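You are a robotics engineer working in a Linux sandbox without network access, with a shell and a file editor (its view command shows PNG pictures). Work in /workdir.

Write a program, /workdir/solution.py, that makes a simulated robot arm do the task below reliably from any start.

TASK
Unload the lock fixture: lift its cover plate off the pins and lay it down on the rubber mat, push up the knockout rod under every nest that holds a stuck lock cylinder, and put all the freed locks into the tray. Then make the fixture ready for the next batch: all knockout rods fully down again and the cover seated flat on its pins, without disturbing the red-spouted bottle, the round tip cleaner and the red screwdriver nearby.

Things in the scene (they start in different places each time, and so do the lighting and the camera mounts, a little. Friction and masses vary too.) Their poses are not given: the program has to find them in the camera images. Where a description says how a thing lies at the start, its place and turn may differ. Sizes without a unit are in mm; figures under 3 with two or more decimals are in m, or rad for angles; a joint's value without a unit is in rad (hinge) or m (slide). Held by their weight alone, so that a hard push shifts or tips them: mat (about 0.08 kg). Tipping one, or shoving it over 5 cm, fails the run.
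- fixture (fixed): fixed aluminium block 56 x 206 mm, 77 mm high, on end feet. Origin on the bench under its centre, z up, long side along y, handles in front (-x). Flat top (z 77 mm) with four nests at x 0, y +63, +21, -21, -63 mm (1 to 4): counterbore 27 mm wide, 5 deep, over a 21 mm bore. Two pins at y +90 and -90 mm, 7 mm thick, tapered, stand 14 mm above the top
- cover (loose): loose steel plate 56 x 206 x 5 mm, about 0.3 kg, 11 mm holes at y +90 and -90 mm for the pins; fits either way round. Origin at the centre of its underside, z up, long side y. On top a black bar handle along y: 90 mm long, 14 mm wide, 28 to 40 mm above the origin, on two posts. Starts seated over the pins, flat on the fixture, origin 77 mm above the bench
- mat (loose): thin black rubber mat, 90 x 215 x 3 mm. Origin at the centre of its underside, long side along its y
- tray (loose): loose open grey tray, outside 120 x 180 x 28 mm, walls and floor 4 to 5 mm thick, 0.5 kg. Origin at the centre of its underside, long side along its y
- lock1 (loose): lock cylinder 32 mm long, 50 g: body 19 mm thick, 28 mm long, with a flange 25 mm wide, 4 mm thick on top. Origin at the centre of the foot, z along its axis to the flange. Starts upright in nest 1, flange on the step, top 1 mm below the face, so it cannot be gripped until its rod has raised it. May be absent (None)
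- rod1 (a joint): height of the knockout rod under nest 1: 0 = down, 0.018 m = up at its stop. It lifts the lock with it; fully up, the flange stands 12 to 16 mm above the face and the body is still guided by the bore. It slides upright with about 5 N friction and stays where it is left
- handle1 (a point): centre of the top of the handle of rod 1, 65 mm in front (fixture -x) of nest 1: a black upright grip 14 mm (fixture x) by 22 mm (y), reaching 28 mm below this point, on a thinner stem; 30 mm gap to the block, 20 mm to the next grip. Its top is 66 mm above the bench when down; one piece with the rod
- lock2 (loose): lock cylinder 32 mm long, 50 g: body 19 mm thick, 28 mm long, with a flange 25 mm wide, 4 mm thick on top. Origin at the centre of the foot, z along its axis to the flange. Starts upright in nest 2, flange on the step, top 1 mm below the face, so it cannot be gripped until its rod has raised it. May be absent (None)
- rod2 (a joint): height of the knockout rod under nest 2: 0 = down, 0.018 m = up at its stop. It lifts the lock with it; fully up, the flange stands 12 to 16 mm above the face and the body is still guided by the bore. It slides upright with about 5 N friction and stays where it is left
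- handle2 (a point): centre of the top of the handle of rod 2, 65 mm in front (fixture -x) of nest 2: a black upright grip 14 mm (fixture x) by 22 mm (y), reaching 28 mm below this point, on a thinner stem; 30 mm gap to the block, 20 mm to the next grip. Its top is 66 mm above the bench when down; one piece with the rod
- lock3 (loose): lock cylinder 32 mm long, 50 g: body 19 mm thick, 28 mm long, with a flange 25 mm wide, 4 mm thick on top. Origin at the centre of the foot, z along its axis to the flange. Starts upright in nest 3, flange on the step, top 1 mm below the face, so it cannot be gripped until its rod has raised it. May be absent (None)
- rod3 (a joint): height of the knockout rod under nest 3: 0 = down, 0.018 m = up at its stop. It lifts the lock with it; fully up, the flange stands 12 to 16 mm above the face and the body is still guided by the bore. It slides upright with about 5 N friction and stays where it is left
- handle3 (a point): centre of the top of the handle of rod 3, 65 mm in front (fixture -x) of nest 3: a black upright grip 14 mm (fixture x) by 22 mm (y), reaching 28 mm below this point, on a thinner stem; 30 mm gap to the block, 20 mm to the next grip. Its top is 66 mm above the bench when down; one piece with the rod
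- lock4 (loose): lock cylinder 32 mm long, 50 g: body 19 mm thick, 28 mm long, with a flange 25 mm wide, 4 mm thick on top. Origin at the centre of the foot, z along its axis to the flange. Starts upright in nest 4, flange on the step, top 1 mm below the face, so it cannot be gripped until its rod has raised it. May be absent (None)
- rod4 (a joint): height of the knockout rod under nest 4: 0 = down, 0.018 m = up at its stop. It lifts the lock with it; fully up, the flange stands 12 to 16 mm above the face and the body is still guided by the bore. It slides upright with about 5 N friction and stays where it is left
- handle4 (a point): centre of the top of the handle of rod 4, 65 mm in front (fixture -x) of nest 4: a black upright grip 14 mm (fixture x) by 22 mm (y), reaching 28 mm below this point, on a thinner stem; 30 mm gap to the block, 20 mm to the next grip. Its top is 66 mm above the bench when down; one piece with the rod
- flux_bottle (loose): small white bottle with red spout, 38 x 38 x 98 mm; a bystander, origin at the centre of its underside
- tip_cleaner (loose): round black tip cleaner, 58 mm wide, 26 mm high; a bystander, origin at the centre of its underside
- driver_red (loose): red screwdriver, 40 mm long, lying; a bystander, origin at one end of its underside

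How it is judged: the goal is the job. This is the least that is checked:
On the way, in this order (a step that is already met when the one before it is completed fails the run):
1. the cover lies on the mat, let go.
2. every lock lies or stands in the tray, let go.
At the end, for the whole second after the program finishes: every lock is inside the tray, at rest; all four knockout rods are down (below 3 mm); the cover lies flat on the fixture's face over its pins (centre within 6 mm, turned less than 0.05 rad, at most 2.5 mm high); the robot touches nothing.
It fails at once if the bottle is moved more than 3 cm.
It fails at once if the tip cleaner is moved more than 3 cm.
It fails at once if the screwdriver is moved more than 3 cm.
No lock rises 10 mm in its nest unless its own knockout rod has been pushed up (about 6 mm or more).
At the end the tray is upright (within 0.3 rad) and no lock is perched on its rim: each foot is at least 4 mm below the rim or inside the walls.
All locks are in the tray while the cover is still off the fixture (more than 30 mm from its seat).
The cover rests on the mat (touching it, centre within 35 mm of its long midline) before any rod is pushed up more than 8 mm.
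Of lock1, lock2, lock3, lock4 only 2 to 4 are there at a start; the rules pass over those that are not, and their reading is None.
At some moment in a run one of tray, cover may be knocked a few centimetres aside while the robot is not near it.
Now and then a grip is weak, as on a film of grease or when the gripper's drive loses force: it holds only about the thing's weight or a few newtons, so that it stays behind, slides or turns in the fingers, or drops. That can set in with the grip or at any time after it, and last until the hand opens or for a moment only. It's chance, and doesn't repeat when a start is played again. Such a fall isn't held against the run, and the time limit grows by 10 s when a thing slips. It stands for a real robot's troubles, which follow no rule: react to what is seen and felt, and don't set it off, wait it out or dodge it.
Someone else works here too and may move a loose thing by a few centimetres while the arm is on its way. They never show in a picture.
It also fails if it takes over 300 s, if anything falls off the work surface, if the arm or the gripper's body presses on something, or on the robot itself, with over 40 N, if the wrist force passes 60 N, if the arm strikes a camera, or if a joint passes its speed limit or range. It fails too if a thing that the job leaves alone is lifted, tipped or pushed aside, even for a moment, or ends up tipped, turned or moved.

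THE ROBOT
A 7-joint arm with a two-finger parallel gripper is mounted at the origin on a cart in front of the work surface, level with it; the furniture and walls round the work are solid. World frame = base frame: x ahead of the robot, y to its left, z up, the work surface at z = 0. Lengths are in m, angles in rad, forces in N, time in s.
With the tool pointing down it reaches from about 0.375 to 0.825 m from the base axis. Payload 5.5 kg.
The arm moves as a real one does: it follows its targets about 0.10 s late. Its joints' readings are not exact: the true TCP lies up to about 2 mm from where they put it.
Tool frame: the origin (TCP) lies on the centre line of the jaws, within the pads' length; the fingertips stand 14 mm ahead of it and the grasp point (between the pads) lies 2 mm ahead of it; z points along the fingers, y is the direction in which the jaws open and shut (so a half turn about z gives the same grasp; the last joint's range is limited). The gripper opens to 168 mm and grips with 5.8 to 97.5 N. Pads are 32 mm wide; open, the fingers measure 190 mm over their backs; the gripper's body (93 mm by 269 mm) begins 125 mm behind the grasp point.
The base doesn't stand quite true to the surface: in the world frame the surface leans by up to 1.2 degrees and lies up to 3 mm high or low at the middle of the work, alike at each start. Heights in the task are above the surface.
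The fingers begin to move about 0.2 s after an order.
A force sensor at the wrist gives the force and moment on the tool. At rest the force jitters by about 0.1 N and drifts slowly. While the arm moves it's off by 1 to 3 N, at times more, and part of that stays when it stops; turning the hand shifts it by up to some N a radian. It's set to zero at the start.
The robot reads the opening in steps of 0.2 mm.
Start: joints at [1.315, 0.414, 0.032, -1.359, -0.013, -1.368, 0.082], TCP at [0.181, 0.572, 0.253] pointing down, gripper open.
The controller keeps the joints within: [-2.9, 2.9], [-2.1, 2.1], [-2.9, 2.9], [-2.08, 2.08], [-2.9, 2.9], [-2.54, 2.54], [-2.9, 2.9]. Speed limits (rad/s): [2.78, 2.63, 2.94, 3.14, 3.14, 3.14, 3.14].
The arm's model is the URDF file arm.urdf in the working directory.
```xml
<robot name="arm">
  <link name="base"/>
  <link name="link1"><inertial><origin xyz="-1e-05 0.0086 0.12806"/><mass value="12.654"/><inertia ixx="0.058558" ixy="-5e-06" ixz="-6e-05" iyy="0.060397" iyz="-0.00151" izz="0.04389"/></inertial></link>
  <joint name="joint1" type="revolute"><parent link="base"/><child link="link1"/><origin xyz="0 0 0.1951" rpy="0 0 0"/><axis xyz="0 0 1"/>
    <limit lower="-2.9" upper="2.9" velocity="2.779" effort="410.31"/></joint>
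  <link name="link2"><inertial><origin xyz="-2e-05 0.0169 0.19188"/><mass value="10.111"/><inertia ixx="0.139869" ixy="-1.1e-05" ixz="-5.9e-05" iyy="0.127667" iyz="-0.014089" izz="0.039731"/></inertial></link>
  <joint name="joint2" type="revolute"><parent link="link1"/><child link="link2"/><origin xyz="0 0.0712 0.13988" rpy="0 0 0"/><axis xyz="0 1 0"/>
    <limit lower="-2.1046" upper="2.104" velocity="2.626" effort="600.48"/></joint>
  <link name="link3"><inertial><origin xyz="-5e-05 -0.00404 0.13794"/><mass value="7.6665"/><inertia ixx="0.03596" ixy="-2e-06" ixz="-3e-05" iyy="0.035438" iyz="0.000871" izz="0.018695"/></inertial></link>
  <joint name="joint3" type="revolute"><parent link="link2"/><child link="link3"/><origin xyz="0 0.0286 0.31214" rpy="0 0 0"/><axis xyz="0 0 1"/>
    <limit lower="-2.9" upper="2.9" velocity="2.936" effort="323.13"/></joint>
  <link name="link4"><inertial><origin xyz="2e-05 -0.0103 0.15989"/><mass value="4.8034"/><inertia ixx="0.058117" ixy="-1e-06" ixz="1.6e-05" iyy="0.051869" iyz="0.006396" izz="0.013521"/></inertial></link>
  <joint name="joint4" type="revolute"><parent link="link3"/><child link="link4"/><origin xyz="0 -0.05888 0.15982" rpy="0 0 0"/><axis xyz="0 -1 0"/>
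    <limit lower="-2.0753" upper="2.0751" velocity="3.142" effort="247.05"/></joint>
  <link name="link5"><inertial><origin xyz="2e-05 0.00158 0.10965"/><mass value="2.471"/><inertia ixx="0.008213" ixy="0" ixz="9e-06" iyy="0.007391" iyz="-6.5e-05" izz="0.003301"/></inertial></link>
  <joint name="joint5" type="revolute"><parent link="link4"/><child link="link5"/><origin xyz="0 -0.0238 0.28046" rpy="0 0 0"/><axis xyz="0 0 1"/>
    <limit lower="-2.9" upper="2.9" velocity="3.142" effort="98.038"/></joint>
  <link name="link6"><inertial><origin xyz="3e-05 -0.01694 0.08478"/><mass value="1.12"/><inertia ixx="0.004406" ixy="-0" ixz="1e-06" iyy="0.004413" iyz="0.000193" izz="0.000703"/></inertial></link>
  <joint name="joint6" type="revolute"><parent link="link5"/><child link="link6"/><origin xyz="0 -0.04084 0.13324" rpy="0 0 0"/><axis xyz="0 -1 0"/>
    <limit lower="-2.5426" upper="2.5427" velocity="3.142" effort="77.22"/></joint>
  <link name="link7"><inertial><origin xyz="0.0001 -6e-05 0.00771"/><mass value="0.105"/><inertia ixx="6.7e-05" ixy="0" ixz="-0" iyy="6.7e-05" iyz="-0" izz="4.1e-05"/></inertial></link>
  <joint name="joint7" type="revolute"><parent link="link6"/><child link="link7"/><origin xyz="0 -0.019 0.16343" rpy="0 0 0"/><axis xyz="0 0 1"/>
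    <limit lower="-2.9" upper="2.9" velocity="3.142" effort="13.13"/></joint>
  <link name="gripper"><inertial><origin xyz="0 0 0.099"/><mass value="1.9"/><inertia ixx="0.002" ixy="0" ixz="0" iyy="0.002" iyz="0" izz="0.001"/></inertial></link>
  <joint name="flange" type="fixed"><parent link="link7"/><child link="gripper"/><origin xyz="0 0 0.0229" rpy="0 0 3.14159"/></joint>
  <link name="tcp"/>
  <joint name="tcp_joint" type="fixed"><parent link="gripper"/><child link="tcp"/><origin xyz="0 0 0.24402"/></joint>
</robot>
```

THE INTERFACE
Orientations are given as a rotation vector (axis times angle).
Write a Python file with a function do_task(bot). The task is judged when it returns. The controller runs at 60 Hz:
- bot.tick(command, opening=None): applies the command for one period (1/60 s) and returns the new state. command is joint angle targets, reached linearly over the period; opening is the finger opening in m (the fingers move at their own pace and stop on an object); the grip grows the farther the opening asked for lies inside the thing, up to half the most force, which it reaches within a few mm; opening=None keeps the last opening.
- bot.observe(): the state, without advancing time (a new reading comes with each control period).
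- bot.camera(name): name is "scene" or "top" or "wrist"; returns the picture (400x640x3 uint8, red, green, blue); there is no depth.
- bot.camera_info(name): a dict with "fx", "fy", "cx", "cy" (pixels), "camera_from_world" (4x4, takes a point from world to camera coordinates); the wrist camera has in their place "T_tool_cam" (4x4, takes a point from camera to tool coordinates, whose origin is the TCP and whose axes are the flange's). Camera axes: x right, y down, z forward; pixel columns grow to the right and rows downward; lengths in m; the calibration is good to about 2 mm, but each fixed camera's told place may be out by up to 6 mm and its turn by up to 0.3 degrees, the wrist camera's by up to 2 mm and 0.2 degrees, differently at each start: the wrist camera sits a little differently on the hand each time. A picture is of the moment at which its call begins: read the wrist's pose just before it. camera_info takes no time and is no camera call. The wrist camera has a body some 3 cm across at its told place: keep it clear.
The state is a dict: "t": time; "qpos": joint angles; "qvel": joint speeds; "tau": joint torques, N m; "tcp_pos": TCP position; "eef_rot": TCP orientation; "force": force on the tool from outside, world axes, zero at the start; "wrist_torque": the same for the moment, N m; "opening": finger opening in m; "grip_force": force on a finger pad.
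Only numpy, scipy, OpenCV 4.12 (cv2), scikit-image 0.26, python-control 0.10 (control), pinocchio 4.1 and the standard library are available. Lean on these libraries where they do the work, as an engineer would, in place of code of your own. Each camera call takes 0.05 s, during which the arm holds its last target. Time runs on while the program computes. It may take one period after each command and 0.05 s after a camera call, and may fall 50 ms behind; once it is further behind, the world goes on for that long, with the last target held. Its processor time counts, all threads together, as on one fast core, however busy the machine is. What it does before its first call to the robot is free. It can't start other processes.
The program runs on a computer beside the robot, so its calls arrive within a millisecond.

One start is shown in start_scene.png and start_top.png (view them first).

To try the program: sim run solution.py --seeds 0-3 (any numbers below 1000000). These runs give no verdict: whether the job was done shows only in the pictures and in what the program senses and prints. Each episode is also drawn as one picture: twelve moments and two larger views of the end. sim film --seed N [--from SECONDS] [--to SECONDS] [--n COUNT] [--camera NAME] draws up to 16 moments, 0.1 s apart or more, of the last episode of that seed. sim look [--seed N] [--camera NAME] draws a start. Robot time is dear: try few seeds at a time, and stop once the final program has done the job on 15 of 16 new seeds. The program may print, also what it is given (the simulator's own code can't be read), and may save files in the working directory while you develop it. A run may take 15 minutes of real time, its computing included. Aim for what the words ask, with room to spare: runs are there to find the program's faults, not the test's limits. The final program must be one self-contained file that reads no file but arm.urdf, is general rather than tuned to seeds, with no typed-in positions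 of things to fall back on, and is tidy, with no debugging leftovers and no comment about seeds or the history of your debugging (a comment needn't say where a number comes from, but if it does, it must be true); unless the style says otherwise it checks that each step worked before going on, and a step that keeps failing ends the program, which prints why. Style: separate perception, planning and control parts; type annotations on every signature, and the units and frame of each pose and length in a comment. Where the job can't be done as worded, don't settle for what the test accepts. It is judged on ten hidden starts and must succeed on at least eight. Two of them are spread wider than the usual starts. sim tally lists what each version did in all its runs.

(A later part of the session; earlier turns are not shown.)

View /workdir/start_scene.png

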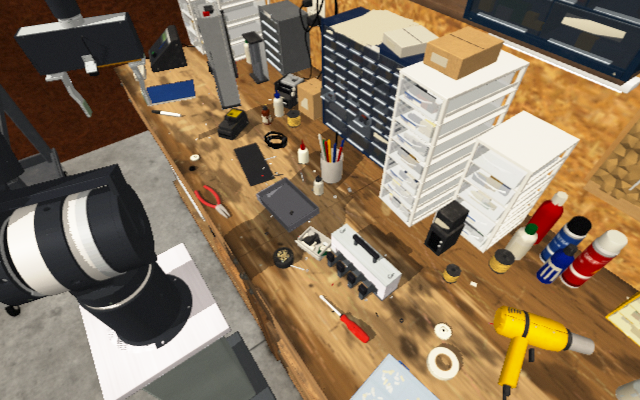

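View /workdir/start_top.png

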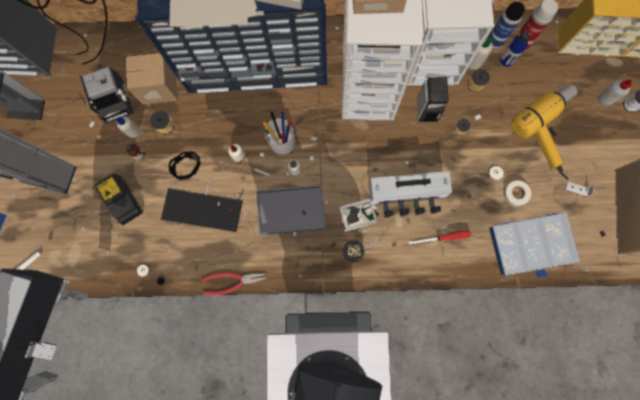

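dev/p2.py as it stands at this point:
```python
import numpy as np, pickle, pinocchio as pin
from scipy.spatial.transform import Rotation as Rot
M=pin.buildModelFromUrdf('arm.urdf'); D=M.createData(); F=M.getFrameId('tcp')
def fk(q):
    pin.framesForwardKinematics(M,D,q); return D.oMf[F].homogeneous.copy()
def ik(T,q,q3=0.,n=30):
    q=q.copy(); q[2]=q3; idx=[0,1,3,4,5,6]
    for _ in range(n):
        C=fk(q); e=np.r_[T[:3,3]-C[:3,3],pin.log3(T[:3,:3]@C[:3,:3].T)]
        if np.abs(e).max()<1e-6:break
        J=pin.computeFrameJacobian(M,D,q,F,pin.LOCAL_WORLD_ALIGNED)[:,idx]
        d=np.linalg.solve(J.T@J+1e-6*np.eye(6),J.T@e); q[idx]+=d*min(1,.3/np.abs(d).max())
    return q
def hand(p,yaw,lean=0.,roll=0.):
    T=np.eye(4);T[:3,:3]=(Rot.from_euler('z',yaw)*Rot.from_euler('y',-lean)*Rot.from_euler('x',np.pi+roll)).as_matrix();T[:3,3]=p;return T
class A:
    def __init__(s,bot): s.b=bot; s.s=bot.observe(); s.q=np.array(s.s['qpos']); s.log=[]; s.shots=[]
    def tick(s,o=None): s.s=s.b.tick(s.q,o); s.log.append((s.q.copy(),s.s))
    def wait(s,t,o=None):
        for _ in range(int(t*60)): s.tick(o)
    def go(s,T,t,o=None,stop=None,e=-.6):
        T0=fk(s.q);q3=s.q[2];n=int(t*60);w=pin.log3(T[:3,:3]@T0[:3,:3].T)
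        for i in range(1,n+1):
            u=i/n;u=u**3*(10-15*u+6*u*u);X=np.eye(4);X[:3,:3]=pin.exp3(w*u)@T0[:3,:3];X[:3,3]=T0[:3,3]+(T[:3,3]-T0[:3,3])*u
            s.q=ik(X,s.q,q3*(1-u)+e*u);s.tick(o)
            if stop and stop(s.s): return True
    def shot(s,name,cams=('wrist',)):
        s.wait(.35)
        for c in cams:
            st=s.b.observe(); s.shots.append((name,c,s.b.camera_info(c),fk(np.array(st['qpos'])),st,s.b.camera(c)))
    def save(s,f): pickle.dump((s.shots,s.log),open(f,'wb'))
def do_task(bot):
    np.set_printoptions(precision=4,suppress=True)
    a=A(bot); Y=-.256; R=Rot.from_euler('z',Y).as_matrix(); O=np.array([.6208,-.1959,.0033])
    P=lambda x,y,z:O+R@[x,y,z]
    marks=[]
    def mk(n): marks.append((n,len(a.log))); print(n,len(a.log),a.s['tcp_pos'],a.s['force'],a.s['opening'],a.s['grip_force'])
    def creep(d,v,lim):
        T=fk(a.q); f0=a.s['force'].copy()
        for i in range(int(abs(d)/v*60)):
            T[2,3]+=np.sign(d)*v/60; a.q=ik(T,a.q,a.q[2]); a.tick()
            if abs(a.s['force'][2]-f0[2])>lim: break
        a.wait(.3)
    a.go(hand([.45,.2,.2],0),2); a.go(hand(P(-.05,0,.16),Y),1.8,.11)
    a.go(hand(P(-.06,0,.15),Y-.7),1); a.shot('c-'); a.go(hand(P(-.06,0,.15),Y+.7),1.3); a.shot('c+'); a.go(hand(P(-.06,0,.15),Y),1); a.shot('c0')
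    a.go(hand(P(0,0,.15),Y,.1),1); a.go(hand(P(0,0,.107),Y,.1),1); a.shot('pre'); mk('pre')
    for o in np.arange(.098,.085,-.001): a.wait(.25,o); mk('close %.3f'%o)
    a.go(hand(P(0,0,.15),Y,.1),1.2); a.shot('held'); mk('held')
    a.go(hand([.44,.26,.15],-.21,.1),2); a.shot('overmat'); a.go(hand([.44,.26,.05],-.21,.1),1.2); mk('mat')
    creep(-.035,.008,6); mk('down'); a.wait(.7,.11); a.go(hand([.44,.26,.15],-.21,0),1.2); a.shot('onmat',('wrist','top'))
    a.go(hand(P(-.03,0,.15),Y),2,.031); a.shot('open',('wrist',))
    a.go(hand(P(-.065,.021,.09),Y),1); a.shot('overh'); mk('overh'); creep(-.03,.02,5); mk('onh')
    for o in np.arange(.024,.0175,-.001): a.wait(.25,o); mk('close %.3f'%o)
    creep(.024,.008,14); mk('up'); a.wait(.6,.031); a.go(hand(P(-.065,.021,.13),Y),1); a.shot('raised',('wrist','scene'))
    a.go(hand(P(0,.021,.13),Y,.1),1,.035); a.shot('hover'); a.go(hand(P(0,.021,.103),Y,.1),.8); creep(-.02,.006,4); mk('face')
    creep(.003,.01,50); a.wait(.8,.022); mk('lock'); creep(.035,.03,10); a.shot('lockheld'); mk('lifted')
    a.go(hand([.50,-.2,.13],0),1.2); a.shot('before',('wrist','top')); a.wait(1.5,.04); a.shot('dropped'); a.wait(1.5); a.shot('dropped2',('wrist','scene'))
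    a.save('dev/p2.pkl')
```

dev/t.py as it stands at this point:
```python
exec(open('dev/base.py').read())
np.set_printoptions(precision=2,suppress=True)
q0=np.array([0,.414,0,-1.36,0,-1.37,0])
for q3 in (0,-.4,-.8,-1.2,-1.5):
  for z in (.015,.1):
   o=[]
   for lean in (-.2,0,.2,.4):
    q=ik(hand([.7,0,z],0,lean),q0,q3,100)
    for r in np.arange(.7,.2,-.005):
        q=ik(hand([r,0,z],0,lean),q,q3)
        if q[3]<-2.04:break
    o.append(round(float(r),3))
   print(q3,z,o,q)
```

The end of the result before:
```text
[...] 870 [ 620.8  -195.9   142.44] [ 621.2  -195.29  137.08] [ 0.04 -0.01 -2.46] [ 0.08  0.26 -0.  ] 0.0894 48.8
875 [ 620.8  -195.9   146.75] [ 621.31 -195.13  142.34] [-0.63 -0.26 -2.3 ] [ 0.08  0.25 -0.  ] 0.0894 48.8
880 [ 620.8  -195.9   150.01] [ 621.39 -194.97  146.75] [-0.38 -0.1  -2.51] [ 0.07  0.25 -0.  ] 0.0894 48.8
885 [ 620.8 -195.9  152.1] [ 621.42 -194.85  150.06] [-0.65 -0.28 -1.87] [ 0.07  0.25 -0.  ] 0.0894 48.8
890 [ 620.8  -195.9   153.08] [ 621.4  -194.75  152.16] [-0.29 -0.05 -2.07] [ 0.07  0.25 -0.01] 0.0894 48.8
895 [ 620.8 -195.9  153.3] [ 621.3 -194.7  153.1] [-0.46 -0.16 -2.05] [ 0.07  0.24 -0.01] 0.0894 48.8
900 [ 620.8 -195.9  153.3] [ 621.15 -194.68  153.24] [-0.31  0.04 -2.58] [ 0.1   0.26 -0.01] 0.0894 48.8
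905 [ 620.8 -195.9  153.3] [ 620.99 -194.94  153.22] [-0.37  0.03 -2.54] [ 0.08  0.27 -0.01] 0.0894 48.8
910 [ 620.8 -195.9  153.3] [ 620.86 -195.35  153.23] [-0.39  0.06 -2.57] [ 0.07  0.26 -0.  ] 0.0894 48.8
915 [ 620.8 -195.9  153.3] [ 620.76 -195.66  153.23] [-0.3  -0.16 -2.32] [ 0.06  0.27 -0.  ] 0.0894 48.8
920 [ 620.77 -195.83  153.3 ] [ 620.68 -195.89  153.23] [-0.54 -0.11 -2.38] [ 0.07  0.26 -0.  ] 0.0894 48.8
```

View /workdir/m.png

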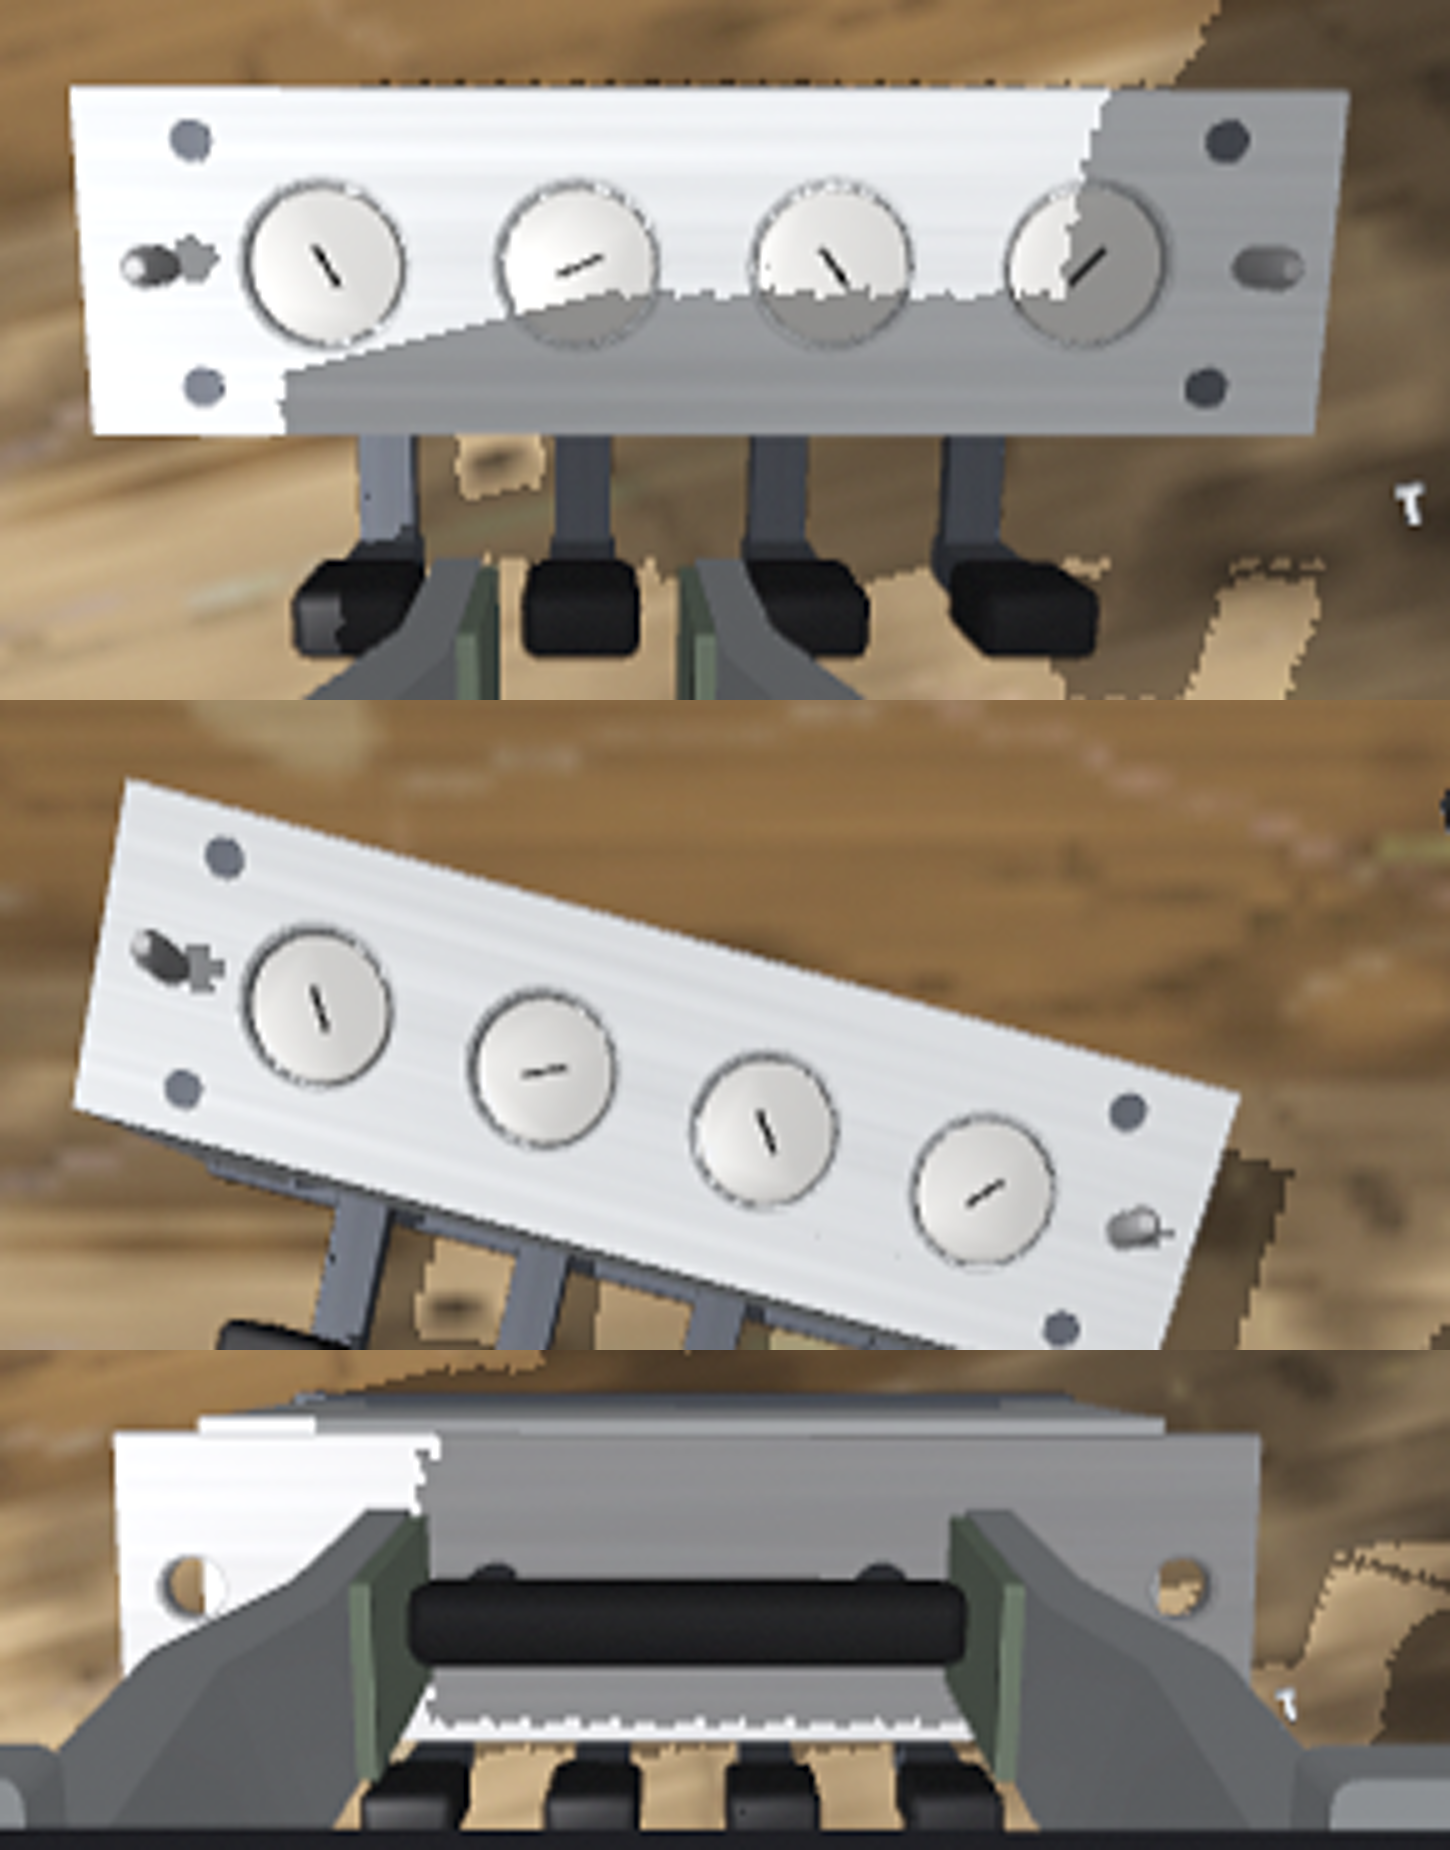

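```bash
cd /workdir; python - <<'E'
import pickle,cv2,numpy as np
np.set_printoptions(precision=2,suppress=True,linewidth=200)
sh,log=pickle.load(open('dev/p2.pkl','rb'))
exec(open('dev/base.py').read())
for r in (range(2244,2375,4),range(1630,1680,3),range(1105,1160,3),range(1300,1345,3)):
  for i in r: print(i,(fk(log[i][0])[:3,3]-log[i][1]['tcp_pos'])*1000,round(log[i][1]['tcp_pos'][2]*1000,2),(log[i][0]-log[i][1]['qpos'])*1000,log[i][1]['tau'][[0,1,2,3,5]],log[i][1]['force'][2].round(1))
  print()
E
```

```text
2244 [ 0.02  0.08 -0.56] 95.76 [ 0.04  0.65  0.1  -0.44  0.6   0.9  -0.45] [ 16.82 -64.83 -14.6   14.81   4.33] 0.2
2248 [ 0.02  0.08 -0.56] 95.36 [ 0.04  0.65  0.1  -0.44  0.6   0.9  -0.45] [ 16.92 -64.93 -14.48  14.68   4.27] 0.1
2252 [ 0.01  0.1  -0.6 ] 95.0 [ 0.04  0.68  0.12 -0.48  0.61  0.93 -0.46] [ 17.01 -64.36 -14.34  14.23   4.46] 5.0
2256 [-0.01  0.09 -0.49] 94.89 [ 0.04  0.48  0.15 -0.49  0.47  0.83 -0.19] [ 17.13 -60.46 -14.26  13.12   5.04] 14.4
2260 [-0.01  0.09 -0.49] 94.89 [ 0.04  0.49  0.15 -0.49  0.46  0.82 -0.08] [ 17.05 -60.74 -14.31  13.11   5.16] 14.6
2264 [-0.02  0.09 -0.49] 94.89 [ 0.04  0.49  0.15 -0.49  0.45  0.82 -0.04] [ 16.98 -60.85 -14.36  13.14   5.22] 14.6
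2268 [-0.01  0.09 -0.49] 94.89 [ 0.04  0.49  0.15 -0.48  0.45  0.82 -0.03] [ 17.07 -61.05 -14.26  13.03   5.16] 14.5
2272 [-0.01  0.09 -0.16] 94.89 [ 0.04  0.09  0.15 -0.22  0.07  0.26  0.26] [ 17.04 -61.89 -14.2   13.27   5.02] 14.6
2276 [-0.01  0.1   0.5 ] 94.9 [ 0.03 -0.72  0.16  0.33 -0.67 -0.85  0.82] [ 16.95 -69.26 -14.16  14.81   4.38] 14.6
2280 [-0.01  0.09  1.17] 94.9 [ 0.02 -1.53  0.16  0.87 -1.41 -1.96  1.38] [ 16.95 -76.72 -14.22  16.77   3.13] 14.6
2284 [-0.02  0.09  1.84] 94.89 [ 0.02 -2.34  0.15  1.42 -2.15 -3.08  1.94] [ 16.81 -83.94 -14.25  18.67   2.07] 14.7
2288 [-0.01  0.09  2.51] 94.89 [ 0.02 -3.15  0.15  1.97 -2.88 -4.2   2.5 ] [ 16.88 -90.87 -14.3   20.57   0.88] 14.6
2292 [-0.01  0.1   2.51] 94.89 [ 0.01 -3.16  0.15  1.97 -2.88 -4.2   2.5 ] [ 16.78 -93.65 -14.23  21.58  -0.  ] 14.6
2296 [-0.01  0.09  2.51] 94.89 [ 0.01 -3.16  0.15  1.97 -2.88 -4.2   2.51] [ 16.81 -92.88 -14.35  21.74  -0.23] 14.6
2300 [-0.01  0.09  2.51] 94.89 [ 0.01 -3.15  0.15  1.97 -2.88 -4.2   2.5 ] [ 16.93 -92.5  -14.29  21.83  -0.29] 14.6
2304 [-0.02  0.09  2.51] 94.89 [ 0.01 -3.15  0.15  1.97 -2.88 -4.2   2.5 ] [ 16.81 -92.4  -14.27  21.77  -0.37] 14.5
2308 [-0.01  0.09  2.51] 94.89 [ 0.01 -3.15  0.15  1.97 -2.88 -4.2   2.5 ] [ 16.89 -92.37 -14.19  21.69  -0.37] 14.6
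2312 [-0.01  0.09  2.51] 94.89 [ 0.01 -3.16  0.15  1.97 -2.88 -4.19  2.5 ] [ 16.88 -92.35 -14.23  21.75  -0.39] 14.7
2316 [-0.01  0.09  2.5 ] 94.9 [ 0.02 -3.15  0.15  1.97 -2.88 -4.2   2.5 ] [ 16.78 -92.35 -14.33  21.77  -0.39] 14.5
2320 [-0.1  -0.07  2.51] 94.89 [-0.1  -3.14  0.07  1.92 -3.01 -4.19  2.47] [ 14.51 -92.38 -14.3   21.72  -0.28] 15.1
2324 [-0.14 -0.23  2.51] 94.89 [-0.42 -3.14  0.11  1.94 -2.98 -4.22  2.47] [ 11.83 -92.34 -14.27  21.77  -0.34] 14.5
2328 [-0.18 -0.37  2.51] 94.89 [-0.64 -3.15  0.1   1.94 -2.98 -4.22  2.48] [ 12.23 -92.35 -14.26  21.71  -0.4 ] 14.1
2332 [-0.19 -0.4   2.51] 94.89 [-0.7  -3.15  0.11  1.94 -2.97 -4.23  2.48] [ 12.97 -92.33 -14.34  21.66  -0.4 ] 14.1
2336 [-0.19 -0.39  2.51] 94.89 [-0.69 -3.15  0.11  1.94 -2.97 -4.23  2.48] [ 12.87 -92.35 -14.33  21.74  -0.34] 14.3
2340 [-0.19 -0.4   2.5 ] 94.9 [-0.69 -3.14  0.11  1.94 -2.97 -4.22  2.48] [ 12.95 -92.26 -14.26  21.79  -0.29] 13.9
2344 [-0.19 -0.4   2.51] 94.89 [-0.69 -3.15  0.11  1.94 -2.97 -4.22  2.47] [ 12.94 -92.34 -14.37  21.74  -0.4 ] 14.2
2348 [-0.19 -0.4   2.51] 94.89 [-0.7  -3.15  0.11  1.94 -2.98 -4.23  2.47] [ 12.9  -92.27 -14.3   21.68  -0.32] 14.0
2352 [-0.19 -0.4   2.51] 94.89 [-0.69 -3.14  0.11  1.95 -2.97 -4.23  2.48] [ 12.93 -92.34 -14.35  21.81  -0.34] 14.0
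2356 [-0.19 -0.39  3.51] 94.89 [-0.7  -4.35  0.11  2.77 -4.07 -5.91  3.31] [ 12.82 -94.94 -14.3   22.29  -0.66] 14.0
2360 [-0.19 -0.4   5.49] 94.91 [-0.73 -6.72  0.1   4.45 -6.27 -9.27  4.33] [  12.69 -113.21  -14.31   27.12   -2.92] 12.6
2364 [ 0.24 -0.42  6.13] 95.27 [-0.71 -7.25  0.11  5.38 -6.66 -9.81  3.97] [  12.65 -118.57  -14.31   32.44   -3.48] -0.3
2368 [ 1.37 -0.36  5.28] 96.12 [-0.71 -5.91  0.11  5.15 -4.22 -6.59  2.53] [  11.45 -115.42  -14.02   35.2    -3.04] -0.3
2372 [ 1.37 -0.38  4.03] 97.37 [-0.71 -4.42  0.11  4.09 -2.86 -4.45  1.73] [  10.39 -112.5   -13.88   33.89   -3.09] -0.0

1630 [-0.62 -0.4  -0.5 ] 93.8 [-0.24  0.84 -0.46 -0.49  0.02  0.01  0.  ] [  8.28 -67.53 -29.11  14.34   3.69] 0.0
1633 [-0.63 -0.4  -0.83] 93.8 [-0.24  1.27 -0.46 -0.77  0.38  0.58 -0.27] [  7.62 -64.56 -30.01  13.68   3.74] 0.1
1636 [-0.71 -0.4  -1.81] 93.77 [-0.26  2.55 -0.45 -1.53  1.33  2.07 -1.08] [  7.44 -55.44 -30.56  12.5    3.86] 0.6
1639 [-0.84 -0.42 -2.44] 93.41 [-0.28  3.49 -0.45 -1.89  1.78  2.73 -1.25] [  7.05 -51.02 -30.88  12.45   3.86] 0.6
1642 [-0.82 -0.44 -2.62] 92.59 [-0.29  3.82 -0.45 -1.88  1.92  2.95 -1.42] [  6.58 -52.58 -31.43  13.08   3.72] 0.5
1645 [-0.63 -0.46 -2.47] 91.44 [-0.31  3.65 -0.46 -1.7   1.96  3.04 -1.47] [  6.12 -56.33 -31.73  13.69   3.78] 0.0
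1648 [-0.38 -0.42 -2.21] 90.17 [-0.33  3.22 -0.36 -1.51  1.96  3.08 -1.5 ] [  5.68 -59.84 -30.73  13.93   3.77] -0.0
1651 [-0.15 -0.28 -1.97] 88.94 [-0.34  2.75 -0.12 -1.38  1.99  3.09 -1.51] [  5.21 -62.06 -29.86  13.96   3.64] -0.1
1654 [-0.01 -0.16 -1.81] 87.78 [-0.36  2.41  0.05 -1.33  2.02  3.08 -1.52] [  4.66 -62.86 -29.58  13.85   3.71] 0.1
1657 [ 0.04 -0.13 -1.72] 86.69 [-0.38  2.2   0.11 -1.33  2.03  3.07 -1.52] [  4.27 -62.78 -29.73  13.77   3.64] 0.1
1660 [ 0.04 -0.14 -1.69] 85.66 [-0.4   2.14  0.11 -1.34  2.02  3.06 -1.53] [  3.67 -62.14 -29.78  13.64   3.78] 0.3
1663 [ 0.01 -0.15 -1.71] 84.67 [-0.42  2.16  0.11 -1.36  2.02  3.05 -1.53] [  3.1  -61.52 -29.65  13.52   3.62] 0.3
1666 [-0.02 -0.16 -1.74] 83.71 [-0.45  2.22  0.12 -1.36  2.03  3.04 -1.53] [  2.55 -61.07 -29.68  13.47   3.81] 0.1
1669 [-0.04 -0.17 -1.78] 82.75 [-0.47  2.3   0.11 -1.36  2.04  3.03 -1.54] [  1.94 -60.81 -29.54  13.48   3.76] 0.3
1672 [-0.06 -0.19 -1.81] 81.77 [-0.5   2.36  0.12 -1.35  2.05  3.02 -1.54] [  1.2  -60.76 -29.36  13.41   3.64] 0.2
1675 [-0.07 -0.2  -1.82] 80.79 [-0.52  2.39  0.11 -1.33  2.06  3.02 -1.55] [  0.61 -60.82 -29.49  13.3    3.7 ] 0.1
1678 [-0.07 -0.22 -1.83] 79.79 [-0.54  2.41  0.11 -1.33  2.07  3.02 -1.55] [ -0.28 -60.92 -29.26  13.37   3.72] 0.2

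1105 [  1.21  -0.44 -12.03] 85.12 [ -4.72  20.25   0.13  -8.95  22.24  26.13 -17.65] [-16.11 -45.05  -6.39  14.7    4.67] -2.8
1108 [  1.19  -0.22 -10.72] 77.77 [ -4.32  18.29   0.13  -7.6   20.98  23.49 -16.68] [-16.16 -52.33  -6.39  14.76   4.53] -2.6
1111 [ 1.12  0.02 -9.17] 71.04 [ -3.75  15.79   0.13  -6.23  19.03  20.36 -15.19] [-15.49 -59.07  -6.62  14.76   4.44] -3.3
1114 [ 1.01  0.28 -7.46] 65.11 [ -3.04  12.91   0.13  -4.92  16.51  16.97 -13.23] [-14.42 -65.06  -6.58  14.61   4.37] -3.7
1117 [ 0.86  0.5  -5.7 ] 60.1 [ -2.31   9.81   0.12  -3.72  13.54  13.46 -10.89] [-13.8  -69.54  -6.75  14.44   4.19] -3.1
1120 [ 0.71  0.64 -3.98] 56.13 [-1.62  6.74  0.12 -2.65 10.3  10.01 -8.34] [-13.26 -72.58  -6.8   14.08   4.19] -3.7
1123 [ 0.55  0.69 -2.41] 53.2 [-1.02  3.91  0.12 -1.75  7.1   6.79 -5.8 ] [-13.14 -73.58  -6.66  13.75   4.17] -3.5
1126 [ 0.38  0.63 -1.13] 51.29 [-0.55  1.59  0.11 -1.03  4.22  4.01 -3.51] [-13.39 -72.34  -6.7   13.41   4.21] -3.4
1129 [ 0.21  0.49 -0.28] 50.29 [-0.24  0.1   0.12 -0.53  2.01  1.9  -1.73] [-13.76 -68.28  -6.65  12.98   4.09] -3.0
1132 [ 0.04  0.26 -0.27] 50.01 [-0.14  0.18  0.12 -0.45  1.32  1.2  -1.12] [-14.39 -61.45  -6.47  12.47   4.22] -2.8
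1135 [-0.14 -0.   -0.65] 49.98 [-0.19  0.93  0.12 -0.62  1.43  1.23 -1.12] [-15.36 -58.43  -6.48  11.43   4.31] -2.4
1138 [-0.29 -0.29 -1.02] 49.95 [-0.27  1.68  0.12 -0.76  1.48  1.24 -1.12] [-15.89 -52.39  -6.3   11.17   4.34] -2.3
1141 [-0.36 -0.51 -1.33] 49.87 [-0.35  2.42  0.13 -0.76  1.48  1.25 -1.12] [-16.58 -45.01  -6.2   11.18   4.21] -2.4
1144 [-0.37 -0.66 -1.56] 49.69 [-0.43  2.99  0.12 -0.7   1.48  1.26 -1.13] [-17.38 -42.46  -6.09  11.44   4.25] -2.5
1147 [-0.32 -0.7  -1.6 ] 49.34 [-0.52  3.17  0.13 -0.61  1.48  1.27 -1.14] [-18.2  -43.04  -6.06  11.5    4.27] -2.3
1150 [-0.27 -0.61 -1.51] 48.85 [-0.48  3.01  0.13 -0.53  1.47  1.28 -1.14] [-16.57 -45.02  -5.82  11.51   4.37] -2.5
1153 [-0.22 -0.43 -1.35] 48.28 [-0.34  2.66  0.12 -0.47  1.48  1.29 -1.14] [-15.67 -47.22  -5.84  11.43   4.31] -2.4
1156 [-0.18 -0.24 -1.15] 47.69 [-0.21  2.25  0.12 -0.42  1.49  1.29 -1.15] [-15.29 -48.89  -5.69  11.57   4.31] -2.5
1159 [-0.14 -0.09 -0.99] 47.12 [-0.11  1.89  0.12 -0.39  1.48  1.28 -1.15] [-15.2  -49.63  -5.63  11.51   4.25] -2.4

1300 [-0.14 -0.08 -0.05] 33.11 [-0.14 -0.05  0.12 -0.12 -0.01 -0.18  0.13] [-16.88 -50.31  -2.19   9.98   4.13] 0.0
1303 [-0.11 -0.04 -0.01] 33.08 [-0.14 -0.1   0.12 -0.09 -0.01 -0.18  0.13] [-16.96 -49.7   -2.04  10.12   4.11] 0.1
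1306 [-0.1  -0.03 -0.01] 33.08 [-0.14 -0.1   0.13 -0.07 -0.01 -0.18  0.13] [-17.07 -49.59  -2.03  10.13   3.99] 0.1
1309 [-0.09 -0.03 -0.01] 33.07 [-0.13 -0.1   0.12 -0.05 -0.01 -0.18  0.13] [-17.28 -49.57  -1.79  10.01   3.99] 0.1
1312 [-0.08 -0.02 -0.  ] 33.07 [-0.14 -0.11  0.12 -0.04 -0.01 -0.18  0.14] [-17.53 -49.6   -1.78   9.94   4.  ] 0.1
1315 [-0.08 -0.01  0.  ] 33.07 [-0.13 -0.11  0.13 -0.04 -0.01 -0.18  0.13] [-17.62 -49.59  -1.56  10.02   3.87] 0.1
1318 [-0.08 -0.01  0.01] 33.06 [-0.14 -0.11  0.13 -0.02 -0.02 -0.19  0.14] [-17.8  -49.58  -1.5   10.1    3.87] 0.2
1321 [-0.07 -0.01  0.19] 33.06 [-0.24 -0.41  0.12  0.2  -0.28 -0.72  0.26] [-18.23 -50.2   -1.33  10.09   3.68] 0.0
1324 [-0.1   0.04  0.93] 33.06 [-0.55 -1.58  0.12  1.08 -1.36 -2.88  0.76] [-16.98 -56.16  -1.27  11.43   2.94] 0.3
1327 [-0.18  0.17  2.52] 33.06 [-1.16 -4.1   0.12  3.01 -3.65 -7.55  1.83] [-17.67 -73.33  -1.1   15.78   0.34] 0.1
1330 [-0.29  0.42  5.16] 33.06 [ -2.11  -8.24   0.12   6.23  -7.37 -15.19   3.53] [ -19.25 -105.1    -1.08   24.5    -4.46] -0.2
1333 [1.01 1.45 8.67] 33.33 [ -3.31 -13.34   0.04  10.71 -11.34 -21.63   5.48] [ -20.46 -130.08   -2.14   34.79   -4.33] -1.3
1336 [ 2.57  2.67 11.86] 35.09 [ -4.6  -17.89  -0.22  14.77 -13.2  -26.21   5.9 ] [ -21.17 -140.23   -3.72   38.37   -3.69] -1.7
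1339 [ 2.97  2.9  14.1 ] 38.9 [ -5.87 -21.05  -0.41  17.59 -14.52 -31.33   6.44] [ -21.66 -139.41   -4.09   37.48   -3.93] -1.3
1342 [ 2.5   2.31 15.46] 44.6 [ -7.06 -22.69  -0.44  19.55 -15.58 -36.67   6.73] [ -21.54 -126.91   -3.77   34.28   -4.17] -0.9
```

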